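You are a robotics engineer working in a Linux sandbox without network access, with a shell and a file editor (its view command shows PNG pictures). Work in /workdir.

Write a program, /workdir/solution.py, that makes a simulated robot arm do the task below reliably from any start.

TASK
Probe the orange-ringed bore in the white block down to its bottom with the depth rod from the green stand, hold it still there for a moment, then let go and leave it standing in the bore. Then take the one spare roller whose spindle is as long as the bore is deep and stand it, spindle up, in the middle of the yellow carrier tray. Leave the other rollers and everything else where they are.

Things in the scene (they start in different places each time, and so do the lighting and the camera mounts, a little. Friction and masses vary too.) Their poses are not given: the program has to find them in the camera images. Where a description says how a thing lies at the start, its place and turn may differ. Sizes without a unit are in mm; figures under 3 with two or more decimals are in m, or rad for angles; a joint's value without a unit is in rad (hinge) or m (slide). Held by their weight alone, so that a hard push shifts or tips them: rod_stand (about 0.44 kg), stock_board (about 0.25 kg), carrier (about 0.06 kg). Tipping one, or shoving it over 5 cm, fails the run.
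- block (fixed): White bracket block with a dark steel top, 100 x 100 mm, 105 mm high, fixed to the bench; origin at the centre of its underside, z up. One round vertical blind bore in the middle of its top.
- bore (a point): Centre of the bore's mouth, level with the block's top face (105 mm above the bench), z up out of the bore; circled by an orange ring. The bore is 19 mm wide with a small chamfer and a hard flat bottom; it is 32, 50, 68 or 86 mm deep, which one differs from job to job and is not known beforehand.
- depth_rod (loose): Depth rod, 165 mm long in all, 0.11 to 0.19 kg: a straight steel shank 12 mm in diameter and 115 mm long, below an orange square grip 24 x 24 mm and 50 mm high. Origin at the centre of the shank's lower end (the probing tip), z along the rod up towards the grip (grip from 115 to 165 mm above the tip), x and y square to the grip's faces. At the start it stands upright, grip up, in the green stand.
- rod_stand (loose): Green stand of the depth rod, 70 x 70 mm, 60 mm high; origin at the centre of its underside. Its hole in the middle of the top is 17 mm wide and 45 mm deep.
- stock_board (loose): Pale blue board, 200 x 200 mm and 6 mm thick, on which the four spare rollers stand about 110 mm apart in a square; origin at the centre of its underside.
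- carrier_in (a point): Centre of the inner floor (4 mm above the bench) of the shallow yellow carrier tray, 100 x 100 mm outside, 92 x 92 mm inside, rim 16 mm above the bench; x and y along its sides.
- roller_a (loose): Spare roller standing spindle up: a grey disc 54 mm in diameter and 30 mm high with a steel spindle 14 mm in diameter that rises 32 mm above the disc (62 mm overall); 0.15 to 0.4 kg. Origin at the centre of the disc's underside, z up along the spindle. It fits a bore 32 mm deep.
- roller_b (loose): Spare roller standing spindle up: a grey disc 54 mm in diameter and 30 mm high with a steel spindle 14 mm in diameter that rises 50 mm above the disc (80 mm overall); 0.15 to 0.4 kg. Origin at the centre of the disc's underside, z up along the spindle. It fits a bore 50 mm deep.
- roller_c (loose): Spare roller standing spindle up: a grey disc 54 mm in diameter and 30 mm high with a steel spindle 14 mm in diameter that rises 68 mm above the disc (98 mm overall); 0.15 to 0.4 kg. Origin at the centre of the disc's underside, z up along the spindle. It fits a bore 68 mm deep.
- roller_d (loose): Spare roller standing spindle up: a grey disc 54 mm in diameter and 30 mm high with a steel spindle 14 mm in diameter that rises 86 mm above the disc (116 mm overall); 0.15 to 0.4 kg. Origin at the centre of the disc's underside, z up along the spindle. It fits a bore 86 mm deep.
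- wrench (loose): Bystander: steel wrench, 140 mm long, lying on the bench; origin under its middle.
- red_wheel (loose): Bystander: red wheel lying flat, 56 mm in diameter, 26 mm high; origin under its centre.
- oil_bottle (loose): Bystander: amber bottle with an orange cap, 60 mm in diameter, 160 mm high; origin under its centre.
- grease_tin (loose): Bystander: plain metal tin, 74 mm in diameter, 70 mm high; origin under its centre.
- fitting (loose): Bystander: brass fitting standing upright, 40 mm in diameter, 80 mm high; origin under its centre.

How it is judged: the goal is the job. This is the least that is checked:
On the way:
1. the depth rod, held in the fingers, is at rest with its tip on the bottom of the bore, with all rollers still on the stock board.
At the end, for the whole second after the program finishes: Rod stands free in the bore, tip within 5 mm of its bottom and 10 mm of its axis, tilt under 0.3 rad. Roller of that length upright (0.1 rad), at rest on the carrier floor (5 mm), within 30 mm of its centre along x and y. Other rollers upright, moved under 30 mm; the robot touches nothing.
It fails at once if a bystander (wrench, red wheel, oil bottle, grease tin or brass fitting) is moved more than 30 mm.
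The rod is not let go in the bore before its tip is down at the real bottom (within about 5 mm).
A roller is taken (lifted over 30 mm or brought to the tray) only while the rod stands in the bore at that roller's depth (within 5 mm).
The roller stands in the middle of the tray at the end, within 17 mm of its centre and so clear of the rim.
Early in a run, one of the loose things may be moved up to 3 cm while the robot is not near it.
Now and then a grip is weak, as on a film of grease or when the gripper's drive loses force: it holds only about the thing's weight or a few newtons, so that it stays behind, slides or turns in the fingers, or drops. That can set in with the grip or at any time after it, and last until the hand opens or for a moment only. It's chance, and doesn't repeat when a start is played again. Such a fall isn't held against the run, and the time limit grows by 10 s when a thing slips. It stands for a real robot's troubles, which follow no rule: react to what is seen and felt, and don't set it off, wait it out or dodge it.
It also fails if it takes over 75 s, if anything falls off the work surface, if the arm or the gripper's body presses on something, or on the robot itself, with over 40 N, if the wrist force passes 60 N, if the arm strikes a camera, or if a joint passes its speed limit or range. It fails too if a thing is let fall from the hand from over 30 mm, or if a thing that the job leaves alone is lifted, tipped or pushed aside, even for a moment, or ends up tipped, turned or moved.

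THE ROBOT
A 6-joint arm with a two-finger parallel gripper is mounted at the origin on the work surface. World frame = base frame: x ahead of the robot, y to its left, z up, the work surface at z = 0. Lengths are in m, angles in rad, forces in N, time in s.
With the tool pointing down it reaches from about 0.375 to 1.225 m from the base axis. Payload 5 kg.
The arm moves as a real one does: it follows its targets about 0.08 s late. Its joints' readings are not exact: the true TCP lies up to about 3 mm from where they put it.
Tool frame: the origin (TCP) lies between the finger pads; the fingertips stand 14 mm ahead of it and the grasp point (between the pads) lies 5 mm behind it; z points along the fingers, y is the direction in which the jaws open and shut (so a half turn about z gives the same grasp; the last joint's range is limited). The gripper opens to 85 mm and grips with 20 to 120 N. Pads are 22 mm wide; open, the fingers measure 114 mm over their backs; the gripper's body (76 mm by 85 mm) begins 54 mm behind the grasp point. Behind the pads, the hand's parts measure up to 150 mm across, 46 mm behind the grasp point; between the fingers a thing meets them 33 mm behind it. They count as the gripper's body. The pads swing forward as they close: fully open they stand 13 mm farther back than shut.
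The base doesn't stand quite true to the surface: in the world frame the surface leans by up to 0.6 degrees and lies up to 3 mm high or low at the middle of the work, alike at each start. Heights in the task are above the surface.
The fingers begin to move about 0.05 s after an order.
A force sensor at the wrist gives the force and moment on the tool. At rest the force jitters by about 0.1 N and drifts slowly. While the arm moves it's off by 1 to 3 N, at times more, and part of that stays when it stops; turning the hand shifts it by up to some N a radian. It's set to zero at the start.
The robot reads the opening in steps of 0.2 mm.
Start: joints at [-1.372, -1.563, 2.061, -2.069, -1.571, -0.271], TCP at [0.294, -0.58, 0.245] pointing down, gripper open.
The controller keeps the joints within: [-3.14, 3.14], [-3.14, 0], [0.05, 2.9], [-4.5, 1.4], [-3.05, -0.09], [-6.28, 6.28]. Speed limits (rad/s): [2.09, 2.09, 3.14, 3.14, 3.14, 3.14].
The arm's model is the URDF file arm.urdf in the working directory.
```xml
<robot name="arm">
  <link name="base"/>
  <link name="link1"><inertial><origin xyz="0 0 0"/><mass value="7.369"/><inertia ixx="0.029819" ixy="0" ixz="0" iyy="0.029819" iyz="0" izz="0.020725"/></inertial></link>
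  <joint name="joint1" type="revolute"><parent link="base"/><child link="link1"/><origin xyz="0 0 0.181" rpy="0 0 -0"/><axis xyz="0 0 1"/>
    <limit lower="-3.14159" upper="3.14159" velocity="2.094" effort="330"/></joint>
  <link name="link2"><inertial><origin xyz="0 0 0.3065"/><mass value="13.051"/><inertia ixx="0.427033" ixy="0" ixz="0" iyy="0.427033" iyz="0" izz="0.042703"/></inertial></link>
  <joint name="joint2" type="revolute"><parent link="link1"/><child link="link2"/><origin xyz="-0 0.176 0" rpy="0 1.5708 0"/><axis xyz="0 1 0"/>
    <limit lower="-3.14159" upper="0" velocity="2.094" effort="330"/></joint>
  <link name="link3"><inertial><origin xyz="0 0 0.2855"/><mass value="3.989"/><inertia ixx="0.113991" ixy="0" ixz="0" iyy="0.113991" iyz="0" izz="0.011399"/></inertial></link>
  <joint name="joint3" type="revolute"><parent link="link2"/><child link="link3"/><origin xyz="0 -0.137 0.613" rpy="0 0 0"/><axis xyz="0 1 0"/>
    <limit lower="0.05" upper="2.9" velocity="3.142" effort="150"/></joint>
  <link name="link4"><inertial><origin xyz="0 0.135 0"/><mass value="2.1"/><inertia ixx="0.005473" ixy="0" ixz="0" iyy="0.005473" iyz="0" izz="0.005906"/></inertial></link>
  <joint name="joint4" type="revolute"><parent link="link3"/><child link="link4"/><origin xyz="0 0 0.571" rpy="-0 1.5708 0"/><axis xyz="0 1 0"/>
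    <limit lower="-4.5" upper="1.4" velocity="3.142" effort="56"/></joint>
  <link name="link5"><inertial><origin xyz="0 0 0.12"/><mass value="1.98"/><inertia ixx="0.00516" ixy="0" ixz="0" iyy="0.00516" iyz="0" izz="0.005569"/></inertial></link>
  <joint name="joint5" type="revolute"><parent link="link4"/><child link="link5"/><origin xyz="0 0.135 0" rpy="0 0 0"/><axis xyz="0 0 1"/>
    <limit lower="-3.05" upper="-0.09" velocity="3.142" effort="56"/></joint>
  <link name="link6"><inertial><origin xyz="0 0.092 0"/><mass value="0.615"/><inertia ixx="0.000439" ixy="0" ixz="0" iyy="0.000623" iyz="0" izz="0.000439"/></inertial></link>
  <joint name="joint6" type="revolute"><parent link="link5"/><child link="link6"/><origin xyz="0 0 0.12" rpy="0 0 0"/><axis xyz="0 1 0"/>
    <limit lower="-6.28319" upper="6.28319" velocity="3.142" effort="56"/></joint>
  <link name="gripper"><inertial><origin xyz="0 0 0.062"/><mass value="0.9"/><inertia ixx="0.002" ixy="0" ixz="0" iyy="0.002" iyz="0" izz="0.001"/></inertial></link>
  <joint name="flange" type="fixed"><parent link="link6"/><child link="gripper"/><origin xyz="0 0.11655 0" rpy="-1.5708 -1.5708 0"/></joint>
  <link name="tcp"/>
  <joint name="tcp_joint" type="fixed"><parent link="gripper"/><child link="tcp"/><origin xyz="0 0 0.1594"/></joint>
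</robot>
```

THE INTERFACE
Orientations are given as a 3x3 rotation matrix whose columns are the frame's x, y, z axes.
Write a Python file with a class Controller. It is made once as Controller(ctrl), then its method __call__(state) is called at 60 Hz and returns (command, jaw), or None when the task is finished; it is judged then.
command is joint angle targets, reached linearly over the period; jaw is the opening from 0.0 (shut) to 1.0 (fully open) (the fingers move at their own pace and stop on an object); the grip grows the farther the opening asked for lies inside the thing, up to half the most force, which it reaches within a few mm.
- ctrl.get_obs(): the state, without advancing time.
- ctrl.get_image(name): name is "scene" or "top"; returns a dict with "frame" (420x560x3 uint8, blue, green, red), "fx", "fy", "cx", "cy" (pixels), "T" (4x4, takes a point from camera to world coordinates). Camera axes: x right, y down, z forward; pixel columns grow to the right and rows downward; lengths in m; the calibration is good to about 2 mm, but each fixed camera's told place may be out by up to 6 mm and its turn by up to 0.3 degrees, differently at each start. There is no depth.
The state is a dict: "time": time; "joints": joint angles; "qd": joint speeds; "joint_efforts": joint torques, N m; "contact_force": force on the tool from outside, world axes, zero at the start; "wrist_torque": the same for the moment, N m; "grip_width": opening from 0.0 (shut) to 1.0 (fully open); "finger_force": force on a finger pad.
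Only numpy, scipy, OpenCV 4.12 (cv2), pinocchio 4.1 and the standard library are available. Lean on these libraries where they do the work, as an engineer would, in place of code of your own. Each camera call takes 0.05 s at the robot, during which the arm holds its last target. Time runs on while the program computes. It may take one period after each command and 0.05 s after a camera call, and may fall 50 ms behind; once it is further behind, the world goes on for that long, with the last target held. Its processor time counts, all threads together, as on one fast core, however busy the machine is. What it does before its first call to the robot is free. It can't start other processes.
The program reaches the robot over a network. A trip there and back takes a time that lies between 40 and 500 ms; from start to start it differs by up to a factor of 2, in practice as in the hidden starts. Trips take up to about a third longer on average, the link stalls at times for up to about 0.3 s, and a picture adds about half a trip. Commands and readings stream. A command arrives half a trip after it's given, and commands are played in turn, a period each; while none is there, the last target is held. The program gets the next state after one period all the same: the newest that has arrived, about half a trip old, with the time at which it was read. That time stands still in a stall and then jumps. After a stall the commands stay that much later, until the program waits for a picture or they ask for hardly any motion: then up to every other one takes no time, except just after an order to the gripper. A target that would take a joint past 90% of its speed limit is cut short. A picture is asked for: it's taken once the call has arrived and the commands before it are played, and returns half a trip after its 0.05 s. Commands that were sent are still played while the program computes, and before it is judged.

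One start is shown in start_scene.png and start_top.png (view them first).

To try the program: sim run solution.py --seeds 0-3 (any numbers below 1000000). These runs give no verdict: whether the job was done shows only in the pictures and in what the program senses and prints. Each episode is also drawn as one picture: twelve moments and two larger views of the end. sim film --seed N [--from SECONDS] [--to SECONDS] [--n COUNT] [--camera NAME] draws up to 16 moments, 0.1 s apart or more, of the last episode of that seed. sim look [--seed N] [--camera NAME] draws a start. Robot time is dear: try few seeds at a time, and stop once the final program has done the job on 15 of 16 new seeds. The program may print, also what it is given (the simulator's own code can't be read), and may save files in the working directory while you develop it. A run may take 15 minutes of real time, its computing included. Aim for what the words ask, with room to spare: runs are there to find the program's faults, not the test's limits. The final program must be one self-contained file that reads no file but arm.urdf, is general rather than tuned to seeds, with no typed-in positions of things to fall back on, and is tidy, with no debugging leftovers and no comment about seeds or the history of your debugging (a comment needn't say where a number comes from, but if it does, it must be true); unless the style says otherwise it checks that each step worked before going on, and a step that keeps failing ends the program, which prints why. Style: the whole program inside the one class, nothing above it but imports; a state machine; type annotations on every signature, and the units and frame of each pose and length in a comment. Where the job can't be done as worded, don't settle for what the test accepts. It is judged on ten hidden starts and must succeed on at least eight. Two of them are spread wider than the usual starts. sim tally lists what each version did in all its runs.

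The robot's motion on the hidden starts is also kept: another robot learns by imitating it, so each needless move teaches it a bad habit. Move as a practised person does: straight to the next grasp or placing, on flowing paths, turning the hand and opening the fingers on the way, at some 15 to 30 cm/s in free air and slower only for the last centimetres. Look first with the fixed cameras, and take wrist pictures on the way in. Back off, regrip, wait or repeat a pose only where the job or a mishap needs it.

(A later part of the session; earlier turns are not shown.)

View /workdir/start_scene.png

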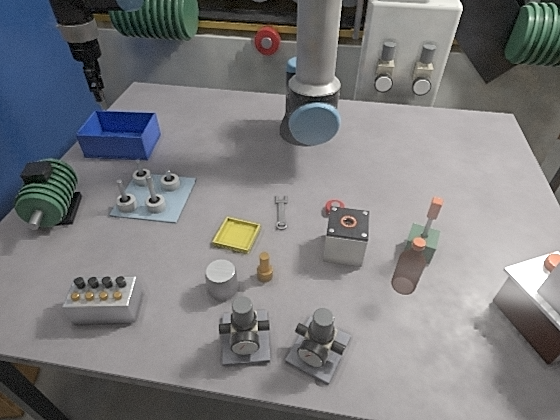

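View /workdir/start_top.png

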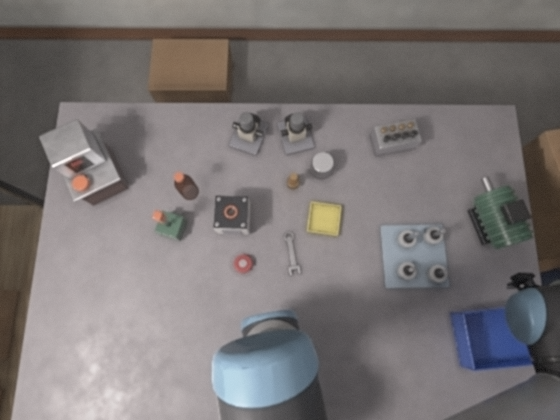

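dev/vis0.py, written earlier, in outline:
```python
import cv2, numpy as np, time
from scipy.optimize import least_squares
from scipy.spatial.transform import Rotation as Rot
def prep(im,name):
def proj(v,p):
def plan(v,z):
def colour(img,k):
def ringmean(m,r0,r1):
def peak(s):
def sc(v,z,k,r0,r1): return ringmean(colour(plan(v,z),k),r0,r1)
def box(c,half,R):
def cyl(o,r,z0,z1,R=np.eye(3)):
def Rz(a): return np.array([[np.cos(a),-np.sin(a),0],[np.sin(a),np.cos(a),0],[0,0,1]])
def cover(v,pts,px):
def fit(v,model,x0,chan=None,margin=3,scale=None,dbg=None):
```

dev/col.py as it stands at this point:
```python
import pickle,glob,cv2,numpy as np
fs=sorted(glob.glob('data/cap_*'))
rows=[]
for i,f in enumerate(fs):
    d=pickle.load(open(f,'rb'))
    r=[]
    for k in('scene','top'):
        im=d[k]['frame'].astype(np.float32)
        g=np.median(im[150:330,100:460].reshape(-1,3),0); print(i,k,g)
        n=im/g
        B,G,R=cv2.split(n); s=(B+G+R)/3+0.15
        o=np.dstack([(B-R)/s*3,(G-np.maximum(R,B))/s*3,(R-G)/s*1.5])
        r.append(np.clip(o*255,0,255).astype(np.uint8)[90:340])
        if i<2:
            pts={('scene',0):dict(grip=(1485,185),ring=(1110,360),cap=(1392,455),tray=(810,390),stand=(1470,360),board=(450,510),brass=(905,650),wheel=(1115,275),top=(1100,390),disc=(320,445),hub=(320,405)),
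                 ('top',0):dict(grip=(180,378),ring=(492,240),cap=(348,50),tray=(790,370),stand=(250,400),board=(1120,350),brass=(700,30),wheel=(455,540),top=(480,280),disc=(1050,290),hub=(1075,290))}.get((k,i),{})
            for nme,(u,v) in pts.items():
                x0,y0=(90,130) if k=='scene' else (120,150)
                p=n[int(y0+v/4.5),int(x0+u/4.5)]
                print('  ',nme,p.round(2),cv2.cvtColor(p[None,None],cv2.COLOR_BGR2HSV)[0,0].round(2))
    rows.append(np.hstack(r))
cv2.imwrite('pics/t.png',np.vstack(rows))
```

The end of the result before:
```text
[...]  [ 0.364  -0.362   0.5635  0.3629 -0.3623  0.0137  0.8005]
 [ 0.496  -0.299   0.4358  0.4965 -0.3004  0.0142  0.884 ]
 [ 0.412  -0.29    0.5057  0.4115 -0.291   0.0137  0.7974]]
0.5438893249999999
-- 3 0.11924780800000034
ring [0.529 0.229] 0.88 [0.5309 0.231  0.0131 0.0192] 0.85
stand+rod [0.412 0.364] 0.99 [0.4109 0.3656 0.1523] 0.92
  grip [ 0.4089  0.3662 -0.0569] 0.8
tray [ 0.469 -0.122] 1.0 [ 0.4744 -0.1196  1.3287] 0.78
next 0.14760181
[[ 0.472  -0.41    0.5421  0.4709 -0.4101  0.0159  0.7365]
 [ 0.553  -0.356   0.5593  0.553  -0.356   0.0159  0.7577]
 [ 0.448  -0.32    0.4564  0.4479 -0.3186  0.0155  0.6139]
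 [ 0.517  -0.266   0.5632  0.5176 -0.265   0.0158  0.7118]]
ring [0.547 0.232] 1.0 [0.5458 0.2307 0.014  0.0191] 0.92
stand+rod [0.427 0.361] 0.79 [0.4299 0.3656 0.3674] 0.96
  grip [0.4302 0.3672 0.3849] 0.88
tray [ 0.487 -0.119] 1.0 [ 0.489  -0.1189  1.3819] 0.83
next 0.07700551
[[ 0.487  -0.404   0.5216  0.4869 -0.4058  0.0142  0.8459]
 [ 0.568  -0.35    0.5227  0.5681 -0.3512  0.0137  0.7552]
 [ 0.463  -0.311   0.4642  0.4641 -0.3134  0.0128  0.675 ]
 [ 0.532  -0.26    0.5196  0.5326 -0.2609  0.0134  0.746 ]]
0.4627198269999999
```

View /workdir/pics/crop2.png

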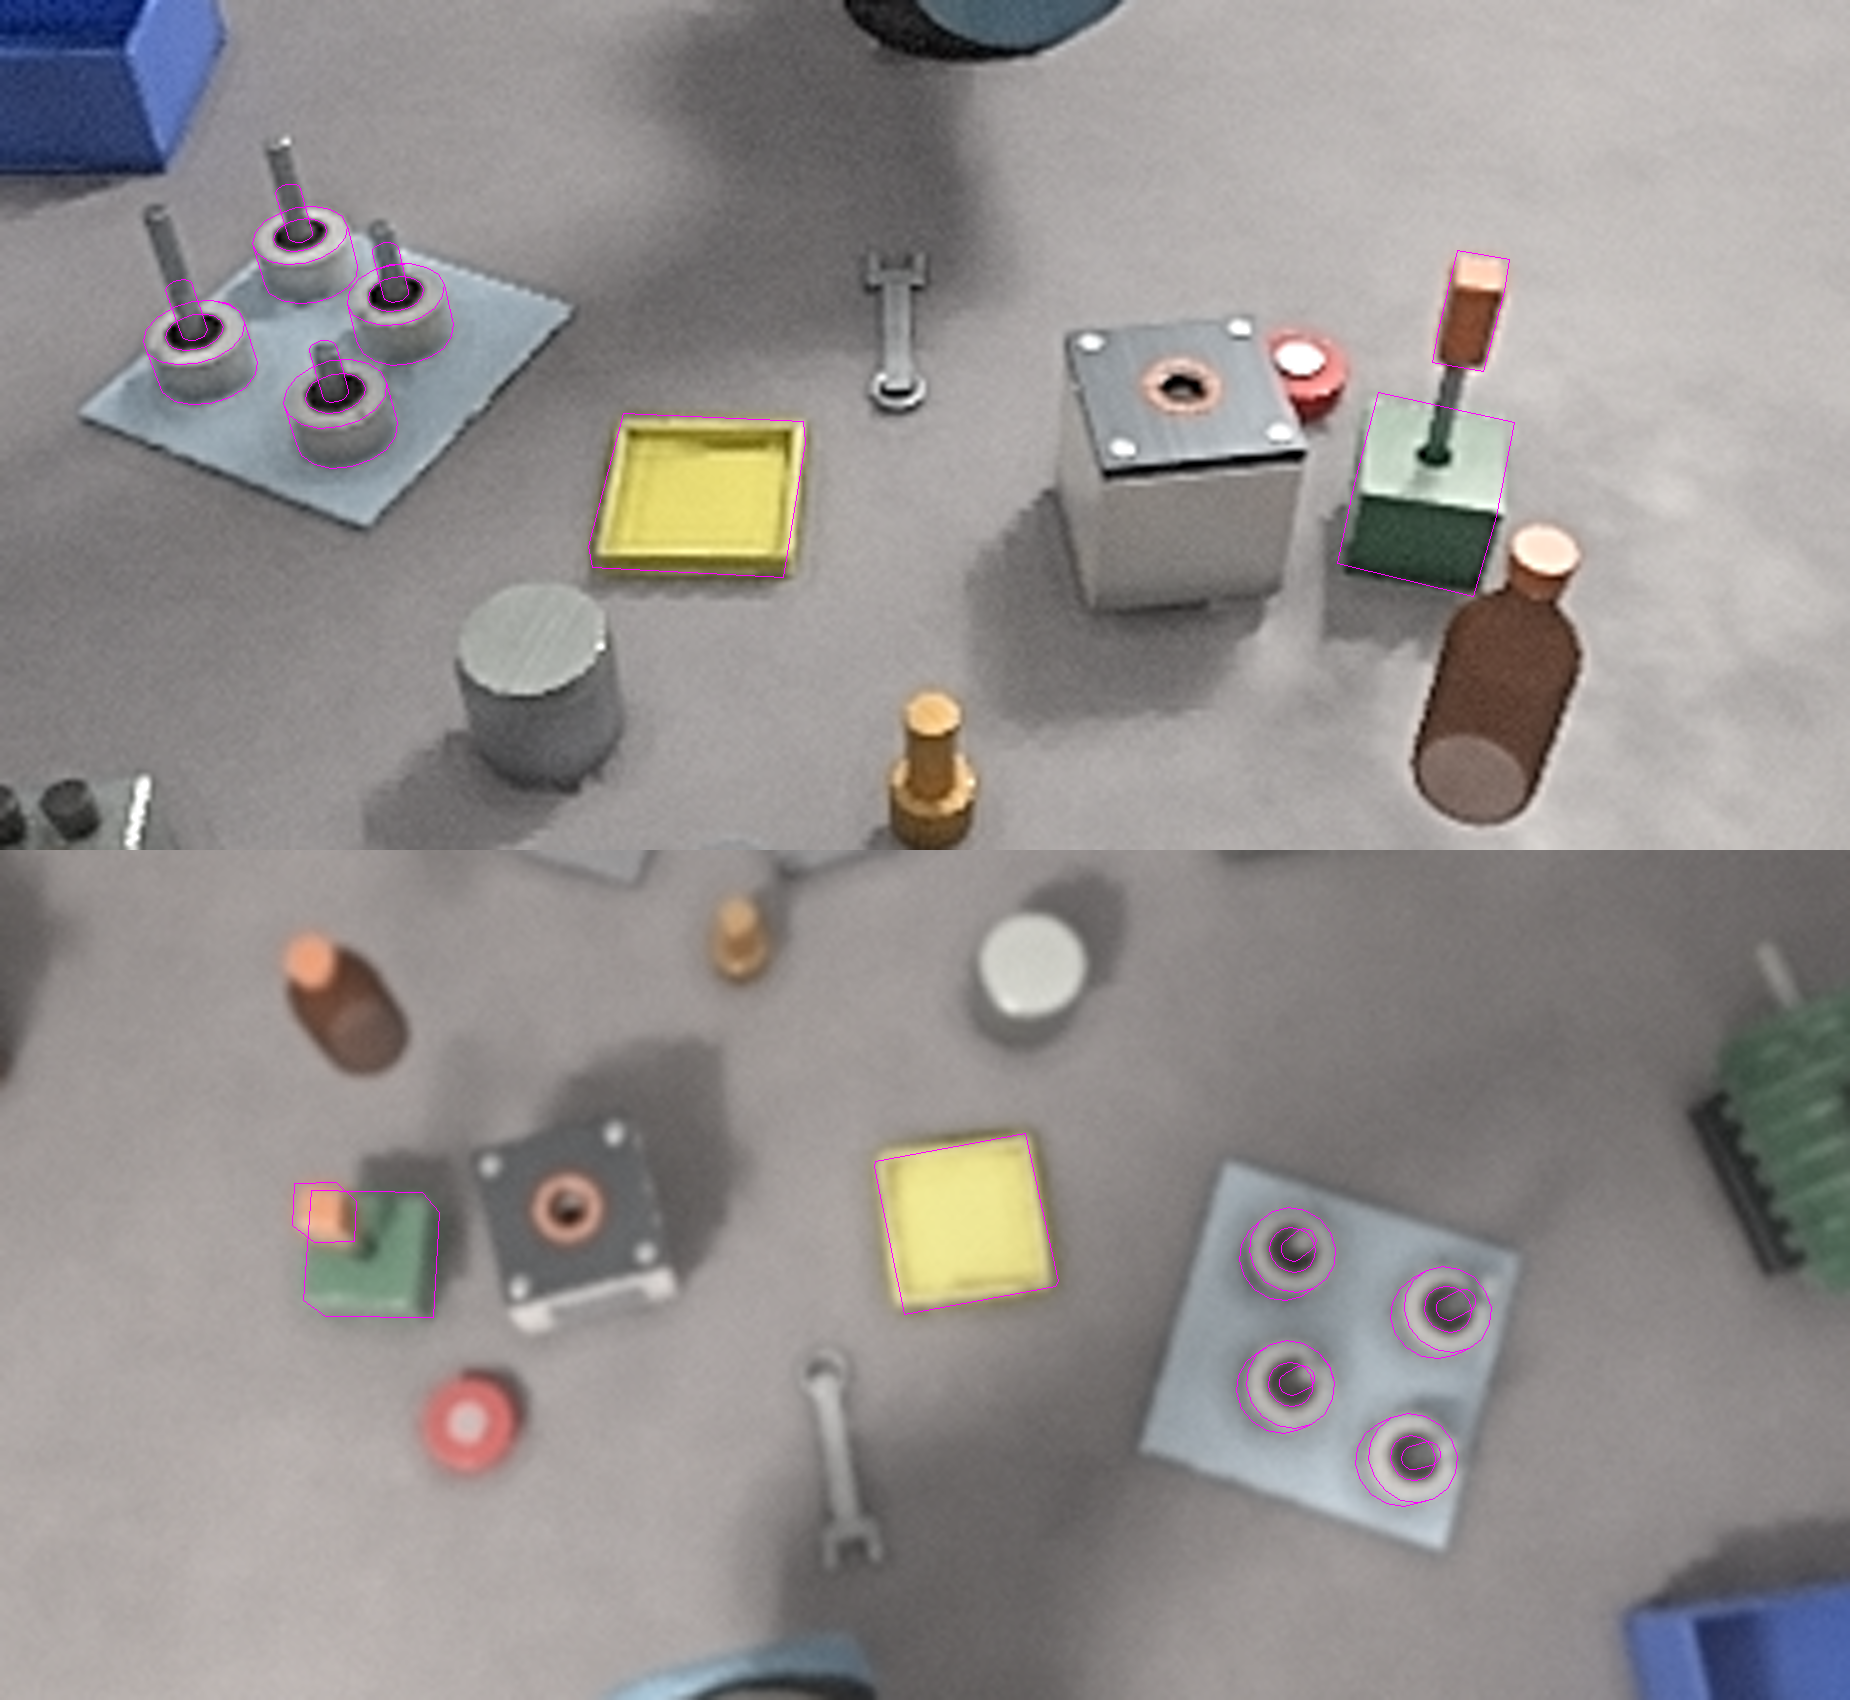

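```bash
cd /workdir; cat > dev/explore.py <<'E'
import sys; sys.path.insert(0,'/workdir/dev')
import numpy as np, pickle, time, pinocchio as pin
exec(open('/workdir/dev/vis0.py').read())
def down(a): return Rz(a)@np.diag([1.,-1,-1])
class Controller:
    def __init__(s, ctrl):
        s.c=ctrl; s.m=pin.buildModelFromUrdf('arm.urdf'); s.d=s.m.createData(); s.f=s.m.getFrameId('tcp'); s.g=s.run(); s.log=[]; s.pics=[]; s.jaw=1.; s.tag=''
    def fk(s,q):
        pin.framesForwardKinematics(s.m,s.d,q); return s.d.oMf[s.f].copy()
    def ik(s,p,R):
        for _ in range(3):
            M=s.fk(s.q); e=np.r_[p-M.translation,pin.log3(R@M.rotation.T)]
            s.q=s.q+np.linalg.solve(pin.computeFrameJacobian(s.m,s.d,s.q,s.f,pin.LOCAL_WORLD_ALIGNED),e)
        s.p,s.R=p,R
    def mv(s,p,R=None,T=1.):
        p0,R0=s.p,s.R; R=R0 if R is None else R; w=pin.log3(R@R0.T); n=int(T*60)
        for i in range(1,n+1):
            u=i/n;u=u*u*(3-2*u); s.ik(p0+u*(np.array(p)-p0),pin.exp3(w*u)@R0); yield
    def wait(s,T):
        for _ in range(int(T*60)): yield
    def snap(s,tag):
        yield from s.wait(.25)
        d={k:s.c.get_image(k) for k in('scene','top')}; st=s.c.get_obs(); d.update(tag=tag,st=st,M=s.fk(st['joints']).homogeneous); s.pics.append(d); s.tag=tag
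    def run(s):
        s.q=np.array(s.st['joints']); M=s.fk(s.q); s.p,s.R=M.translation,M.rotation; print(s.R)
        yield from s.snap('start')
        V=[prep(s.pics[0][k],k) for k in('scene','top')]
        ring=[];rod=[]
        for v in V:
            o=colour(plan(v,.105),'orange'); p,_=peak(ringmean(o,.012,.02)-ringmean(o,.025,.04)-ringmean(o,0,.008))
            ring.append(fit(v,lambda x:[cyl(np.r_[x[:2],0],.0135,.105,.1051),cyl(np.r_[x[:2],0],.019,.105,.1051)],p)[0])
            p,_=peak(sc(v,.155,'orange',0,.014)*sc(v,.055,'green',.012,.032))
            rod.append(max((fit(v,lambda x:[box(np.r_[x[:2],.155],[.012,.012,.025],Rz(x[2])),box(np.r_[x[:2],.03],[.035,.035,.03],Rz(x[2]))],np.r_[p,a0],lambda y:(y-y.mean(1)[:,None])/(y.mean(1)[:,None]+.15),scale=[1e-3,1e-3,.05]) for a0 in(0,.5,1.)),key=lambda r:r[1])[0])
        print(ring,rod)
        b=np.mean(ring,0); r=np.mean(rod,0)[:2]; a=(rod[1][2]+np.pi/4)%(np.pi/2)-np.pi/4
        if s.R[0,0]<0: a+=np.pi
        s.jaw=.7
        yield from s.mv([*r,.215],down(a),3.5)
        yield from s.snap('hover')
        yield from s.mv([*r,.152],T=1)
        yield from s.snap('low')
        s.jaw=0.; yield from s.wait(.8)
        yield from s.snap('grip')
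        yield from s.mv([*r,.152+.11],T=1)
        yield from s.snap('lifted')
        yield from s.mv([*b,.152+.11],T=1)
        yield from s.snap('bore')
        yield from s.mv([*b,.152+.11],down(a+np.pi/2),T=1.2)
        yield from s.snap('bore90')
        yield from s.mv([*b,.152+.11],down(a),T=1.2)
        yield from s.wait(.3)
        f0=s.st['contact_force'].copy(); s.tag='probe'
        while s.p[2]>.14 and s.st['contact_force'][2]-f0[2]<5:
            s.ik(s.p-[0,0,.012/60],s.R); yield
        s.tag='contact'; yield from s.wait(.6)
        yield from s.snap('contact')
        pickle.dump((s.log,s.pics),open(f'/workdir/data/ex_{time.time_ns()}.pkl','wb'))
    def __call__(s, st):
        s.st=st
        try: next(s.g)
        except StopIteration: return None
        s.log.append((s.tag,st,s.p.copy(),s.fk(st['joints']).translation.copy()))
        return s.q,s.jaw
E
sim run dev/explore.py --seeds 2-3
```

```text
seed 2: ran (20.87 s, 0.09 s of it while the program computed)
  peaks (forces smoothed over 0.04 s; joint_speed as a share of its limit): {'wrist_N': 15.53, 'joint_speed': 0.83}
  printed:
    [[ 4.52708296e-01 -8.91658678e-01  9.29940517e-06]
     [-8.91658674e-01 -4.52708295e-01 -9.53645962e-05]
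     [ 8.92425877e-05  3.48804486e-05 -9.99999995e-01]]
    [array([ 0.8693073 , -0.35887684]), array([ 0.86058823, -0.37904127])] [array([ 0.3581372 ,  0.29398519, -0.2390782 ]), array([ 0.36093693,  0.2938617 , -0.20664639])]
seed 3: ran (26.98 s, 0.3 s of it while the program computed)
  peaks (forces smoothed over 0.04 s; joint_speed as a share of its limit): {'wrist_N': 4.25, 'joint_speed': 0.65}
  printed:
    [[ 4.52708711e-01 -8.91658468e-01  1.27232878e-05]
     [-8.91658463e-01 -4.52708710e-01 -9.63839054e-05]
     [ 9.17014686e-05  3.22890063e-05 -9.99999995e-01]]
    [array([ 0.83677289, -0.37705342]), array([0.34931503, 0.16092968])] [array([0.43254354, 0.35451588, 0.8714716 ]), array([0.42831656, 0.35452114, 0.6321059 ])]
seed 2 drawn, picture: /workdir/pics/film_6_2.png
seed 3 drawn, picture: /workdir/pics/film_6_3.png
2 run
```

```bash
cd /workdir; cat > dev/show.py <<'E'
import sys; sys.path.insert(0,'dev')
from vis0 import *
import pickle,glob
np.set_printoptions(precision=4,suppress=True,linewidth=200)
rows=[]
for f in sorted(glob.glob('data/ex_*'))[-2:]:
    log,pics=pickle.load(open(f,'rb'))
    for k in('scene','top'):
        row=[]
        for d in pics[1:]:
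            v=prep(d[k],k); M=d['M']; uv=proj(v,M[:3,3]-[0,0,.04]); 
            im=cv2.resize(cv2.getRectSubPix(d[k]['frame'],(56,96),tuple(np.round(uv)+.5)),None,fx=5,fy=5,interpolation=cv2.INTER_CUBIC)
            c=(proj(v,M[:3,3])-np.round(uv)-.5)*5+[140,240]; cv2.circle(im,tuple(c.astype(int)),3,(255,0,255),-1)
            cv2.putText(im,d['tag'],(3,15),0,.6,(0,255,255)); row.append(im)
            if k=='top': print(d['tag'],M[:3,3],d['st']['contact_force'],d['st']['wrist_torque'],d['st']['grip_width']*85,d['st']['finger_force'])
        rows.append(np.hstack(row))
    for i,(t,st,p,m) in enumerate(log):
        if t=='contact' and i%2==0 or t=='low' and i%3==0 or (t=='probe' and log[min(i+12,len(log)-1)][0]=='contact'): print(t,round(st['time'],3),p[2].round(4),m[2].round(4),st['contact_force'].round(1),round(st['grip_width']*85,1),round(st['finger_force'],1))
cv2.imwrite('pics/t.png',np.vstack(rows))
E
python3 dev/show.py
```

View /workdir/pics/t.png

```text
hover [0.3595 0.2939 0.215 ] [0.7018 0.426  0.3561] [0.0129 0.0307 0.0149] 59.49402810304449 0.0
low [0.3595 0.2939 0.152 ] [ 0.2768  0.406  -0.0993] [0.0096 0.0263 0.0086] 59.49402810304449 0.0
grip [0.3596 0.294  0.1521] [-0.2526  0.1722  2.4552] [-0.0805  0.2337  0.0006] 23.123185011709598 58.499409556388855
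lifted [0.3594 0.2939 0.2618] [-0.0094  0.1499 -1.691 ] [0.0037 0.0061 0.0007] 23.123185011709598 58.67352068424225
bore [ 0.8649 -0.3689  0.2618] [ 0.074   0.195  -1.6147] [ 0.0044 -0.0169 -0.0023] 23.123185011709598 58.69049549102783
bore90 [ 0.8649 -0.3689  0.2618] [-0.9464  0.6603 -1.8343] [ 0.0271 -0.0117  0.0072] 23.123185011709598 58.669456243515015
contact [ 0.8655 -0.3692  0.2238] [-2.4789  3.1844 14.9752] [ 0.9721  1.2621 -0.0282] 23.123185011709598 60.93535780906677
low 6.142 0.152 0.1519 [ 0.   0.5 -0.1] 59.5 0.0
low 6.617 0.152 0.152 [ 0.2  0.4 -0.1] 59.5 0.0
low 6.667 0.152 0.152 [ 0.2  0.3 -0.1] 59.5 0.0
low 6.708 0.152 0.152 [ 0.3  0.4 -0.1] 59.5 0.0
low 6.767 0.152 0.152 [ 0.4  0.4 -0.3] 54.9 0.0
low 6.817 0.152 0.152 [ 0.4  0.5 -0.1] 47.7 0.0
low 6.867 0.152 0.152 [ 0.3  0.4 -0.1] 40.2 0.0
low 6.917 0.152 0.152 [ 0.4  0.4 -0.1] 32.8 0.0
low 6.967 0.152 0.152 [ 0.2 -0.1  0. ] 25.1 0.1
low 7.017 0.152 0.1521 [-0.2  0.1  2.1] 23.1 58.5
low 7.067 0.152 0.1521 [-0.2  0.   2.5] 23.1 58.5
low 7.117 0.152 0.1521 [-0.3  0.   2.4] 23.1 58.5
low 7.158 0.152 0.1521 [-0.4  0.1  2.4] 23.1 58.5
low 7.217 0.152 0.1521 [-0.2  0.1  2.4] 23.1 58.5
low 7.267 0.152 0.1521 [-0.3  0.1  2.4] 23.1 58.5
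low 7.317 0.152 0.1521 [-0.5  0.1  2.4] 23.1 58.5
low 7.367 0.152 0.1521 [-0.3  0.1  2.4] 23.1 58.5
low 7.408 0.152 0.1521 [-0.4  0.2  2.5] 23.1 58.5
low 7.467 0.152 0.1521 [-0.3  0.1  2.5] 23.1 58.5
low 7.517 0.152 0.1521 [-0.3  0.1  2.3] 23.1 58.5
low 7.567 0.152 0.1521 [-0.3  0.2  2.5] 23.1 58.5
probe 17.883 0.2244 0.2265 [-0.1  0.3 -1.8] 23.1 58.7
probe 17.9 0.2242 0.2263 [-0.3  0.2 -1.8] 23.1 58.7
probe 17.908 0.224 0.2262 [-0.2  0.1 -1.6] 23.1 58.7
probe 17.933 0.2238 0.2259 [-0.2  0.1 -1.9] 23.1 58.7
probe 17.95 0.2236 0.2257 [-0.1  0.2 -1.8] 23.1 58.7
probe 17.967 0.2234 0.2255 [-0.   0.3 -1.8] 23.1 58.7
probe 17.983 0.2232 0.2253 [-0.1  0.6 -1.4] 23.1 58.7
probe 18.0 0.223 0.2251 [ 0.1  0.3 -1.7] 23.1 58.7
probe 18.017 0.2228 0.2249 [-0.1 -0.3 -1.4] 23.1 58.7
probe 18.033 0.2226 0.2247 [ 0.  -0.2 -1.3] 23.1 58.7
probe 18.05 0.2224 0.2245 [ 0.4  0.1 -1.3] 23.1 58.7
probe 18.067 0.2222 0.2243 [ 0.3  0.3 -1.2] 23.1 58.7
contact 18.083 0.2222 0.2241 [-0.   0.6  6.3] 23.1 59.6
contact 18.117 0.2222 0.224 [-0.3  1.5  6.2] 23.1 59.7
contact 18.15 0.2222 0.2239 [-1.   1.9  9. ] 23.1 60.1
contact 18.183 0.2222 0.2239 [-1.4  2.4 12.4] 23.1 60.5
contact 18.217 0.2222 0.2238 [-2.   3.1 15.6] 23.1 60.9
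contact 18.25 0.2222 0.2238 [-2.5  3.7 17. ] 23.1 61.0
contact 18.283 0.2222 0.2238 [-2.4  3.1 15.8] 23.1 60.9
contact 18.317 0.2222 0.2238 [-2.3  3.1 15.4] 23.1 60.9
contact 18.35 0.2222 0.2238 [-2.4  3.  15.2] 23.1 60.9
contact 18.375 0.2222 0.2238 [-2.4  3.1 15.1] 23.1 60.9
contact 18.417 0.2222 0.2238 [-2.5  2.9 15. ] 23.1 60.9
contact 18.45 0.2222 0.2238 [-2.4  3.1 15.1] 23.1 60.9
contact 18.483 0.2222 0.2238 [-2.5  3.1 15. ] 23.1 60.9
contact 18.517 0.2222 0.2238 [-2.5  3.2 15. ] 23.1 60.9
contact 18.55 0.2222 0.2238 [-2.6  3.2 15. ] 23.1 60.9
contact 18.583 0.2222 0.2238 [-2.5  3.1 15.1] 23.1 60.9
contact 18.617 0.2222 0.2238 [-2.6  3.  15. ] 23.1 60.9
contact 18.65 0.2222 0.2238 [-2.5  3.2 15. ] 23.1 60.9
contact 18.683 0.2222 0.2238 [-2.4  3.  14.9] 23.1 60.9
contact 18.717 0.2222 0.2238 [-2.5  3.1 14.9] 23.1 60.9
contact 18.75 0.2222 0.2238 [-2.5  3.  15. ] 23.1 60.9
contact 18.783 0.2222 0.2238 [-2.4  3.1 15. ] 23.1 60.9
contact 18.817 0.2222 0.2238 [-2.4  3.1 15. ] 23.1 60.9
contact 18.85 0.2222 0.2238 [-2.4  3.  15. ] 23.1 60.9
contact 18.883 0.2222 0.2238 [-2.4  3.1 15. ] 23.1 60.9
contact 18.917 0.2222 0.2238 [-2.5  3.1 15.1] 23.1 60.9
hover [0.4304 0.3545 0.215 ] [-1.0764 -0.2125 -0.2055] [ 0.0089  0.0413 -0.0069] 59.49402810304449 0.0
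low [0.4304 0.3545 0.152 ] [-0.7674  0.2551 -0.1782] [0.0102 0.031  0.0091] 59.49402810304449 0.0
grip [0.4306 0.3546 0.1522] [-0.8806  0.1517  1.7808] [ 0.0481  0.026  -0.0031] 23.36405152224824 57.79367744922638
lifted [0.4304 0.3545 0.2619] [-1.0638 -0.3072 -1.6092] [0.0127 0.0215 0.0158] 23.36405152224824 57.79743790626526
bore [ 0.593  -0.108   0.2619] [-0.8058 -0.3244 -1.5738] [ 0.0076  0.0204 -0.0062] 23.36405152224824 57.849456667900085
bore90 [ 0.593  -0.108   0.2619] [-0.8625 -1.0026 -1.4684] [0.0044 0.0185 0.0154] 23.36405152224824 57.92682409286499
contact [ 0.593  -0.108   0.1399] [-0.7954 -0.2159 -1.6115] [0.0105 0.019  0.0038] 23.36405152224824 57.991429567337036
low 6.175 0.152 0.1519 [-0.8  0.1 -0.1] 59.5 0.0
low 6.55 0.152 0.152 [-0.8  0.1 -0.3] 59.5 0.0
low 6.6 0.152 0.152 [-0.8  0.2 -0. ] 59.5 0.0
low 6.65 0.152 0.152 [-0.7  0.2 -0.2] 57.1 0.0
low 6.7 0.152 0.152 [-0.8  0.2 -0.1] 50.1 0.0
low 6.75 0.152 0.152 [-0.7  0.3 -0.2] 42.6 0.0
low 6.8 0.152 0.152 [-0.8  0.3 -0.1] 35.2 0.0
low 6.85 0.152 0.152 [-0.9  0.2 -0.3] 27.7 0.0
low 6.9 0.152 0.1521 [-0.1 -1.   1.9] 23.4 57.7
low 6.95 0.152 0.1522 [-0.9  0.3  1.6] 23.4 57.8
low 6.992 0.152 0.1522 [-0.8  0.2  1.7] 23.4 57.8
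low 7.05 0.152 0.1522 [-0.9  0.3  1.7] 23.4 57.8
low 7.092 0.152 0.1522 [-0.8  0.2  1.7] 23.4 57.8
low 7.15 0.152 0.1522 [-0.8  0.2  1.6] 23.4 57.8
low 7.2 0.152 0.1522 [-0.9  0.3  1.7] 23.4 57.8
low 7.25 0.152 0.1522 [-0.8  0.2  1.6] 23.4 57.8
low 7.3 0.152 0.1522 [-0.8  0.3  1.6] 23.4 57.8
low 7.317 0.152 0.1522 [-0.9  0.3  1.6] 23.4 57.8
low 7.317 0.152 0.1522 [-0.9  0.3  1.6] 23.4 57.8
low 7.45 0.152 0.1522 [-0.9  0.3  1.7] 23.4 57.8
low 7.5 0.152 0.1522 [-0.8  0.2  1.7] 23.4 57.8
probe 24.275 0.1422 0.144 [-1.   0.3 -1.5] 23.4 58.0
probe 24.292 0.142 0.1438 [-1.1  0.1 -1.4] 23.4 58.0
probe 24.308 0.1418 0.1436 [-1.  -0.  -1.8] 23.4 58.0
probe 24.325 0.1416 0.1434 [-0.9  0.1 -1.6] 23.4 58.0
probe 24.342 0.1414 0.1432 [-0.9  0.2 -1.9] 23.4 58.0
probe 24.358 0.1412 0.143 [-0.8 -0.2 -1.6] 23.4 58.0
probe 24.375 0.141 0.1428 [-0.5 -0.1 -1.5] 23.4 58.0
probe 24.392 0.1408 0.1426 [-0.8  0.  -1.5] 23.4 58.0
probe 24.408 0.1406 0.1424 [-0.8  0.1 -1.4] 23.4 58.0
probe 24.425 0.1404 0.1422 [-1.  -0.1 -1.3] 23.4 58.0
probe 24.442 0.1402 0.142 [-1.  -0.5 -1.3] 23.4 58.0
probe 24.458 0.14 0.1418 [-0.9 -0.3 -1.4] 23.4 58.0
contact 24.492 0.14 0.1414 [-0.8 -0.3 -1.3] 23.4 58.0
contact 24.525 0.14 0.141 [-0.7 -0.4 -1.4] 23.4 58.0
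contact 24.558 0.14 0.1406 [-0.8 -0.1 -1.4] 23.4 58.0
contact 24.592 0.14 0.1403 [-0.6 -0.2 -1.2] 23.4 58.0
contact 24.625 0.14 0.14 [-0.7 -0.3 -1.8] 23.4 58.0
contact 24.658 0.14 0.1399 [-0.8 -0.2 -1.6] 23.4 58.0
contact 24.692 0.14 0.1399 [-0.7 -0.2 -1.3] 23.4 58.0
contact 24.725 0.14 0.1399 [-0.9 -0.2 -1.5] 23.4 58.0
contact 24.758 0.14 0.1399 [-0.8 -0.4 -1.5] 23.4 58.0
contact 24.792 0.14 0.1399 [-0.9 -0.3 -1.6] 23.4 58.0
contact 24.825 0.14 0.1399 [-0.7 -0.2 -1.6] 23.4 58.0
contact 24.858 0.14 0.1399 [-0.8 -0.2 -1.7] 23.4 58.0
contact 24.892 0.14 0.1399 [-0.8 -0.3 -1.7] 23.4 58.0
contact 24.925 0.14 0.1399 [-0.8 -0.2 -1.7] 23.4 58.0
contact 24.958 0.14 0.1399 [-0.8 -0.3 -1.6] 23.4 58.0
contact 24.992 0.14 0.1399 [-0.8 -0.2 -1.7] 23.4 58.0
contact 25.025 0.14 0.1399 [-0.7 -0.2 -1.6] 23.4 58.0
contact 25.058 0.14 0.1399 [-0.8 -0.1 -1.7] 23.4 58.0
contact 25.092 0.14 0.1399 [-0.8 -0.3 -1.6] 23.4 58.0
contact 25.125 0.14 0.1399 [-0.8 -0.2 -1.7] 23.4 58.0
contact 25.158 0.14 0.1399 [-0.8 -0.2 -1.7] 23.4 58.0
contact 25.192 0.14 0.1399 [-0.8 -0.2 -1.7] 23.4 58.0
contact 25.225 0.14 0.1399 [-0.7 -0.3 -1.7] 23.4 58.0
contact 25.258 0.14 0.1399 [-0.7 -0.4 -1.7] 23.4 58.0
contact 25.292 0.14 0.1399 [-0.6 -0.1 -1.6] 23.4 58.0
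```

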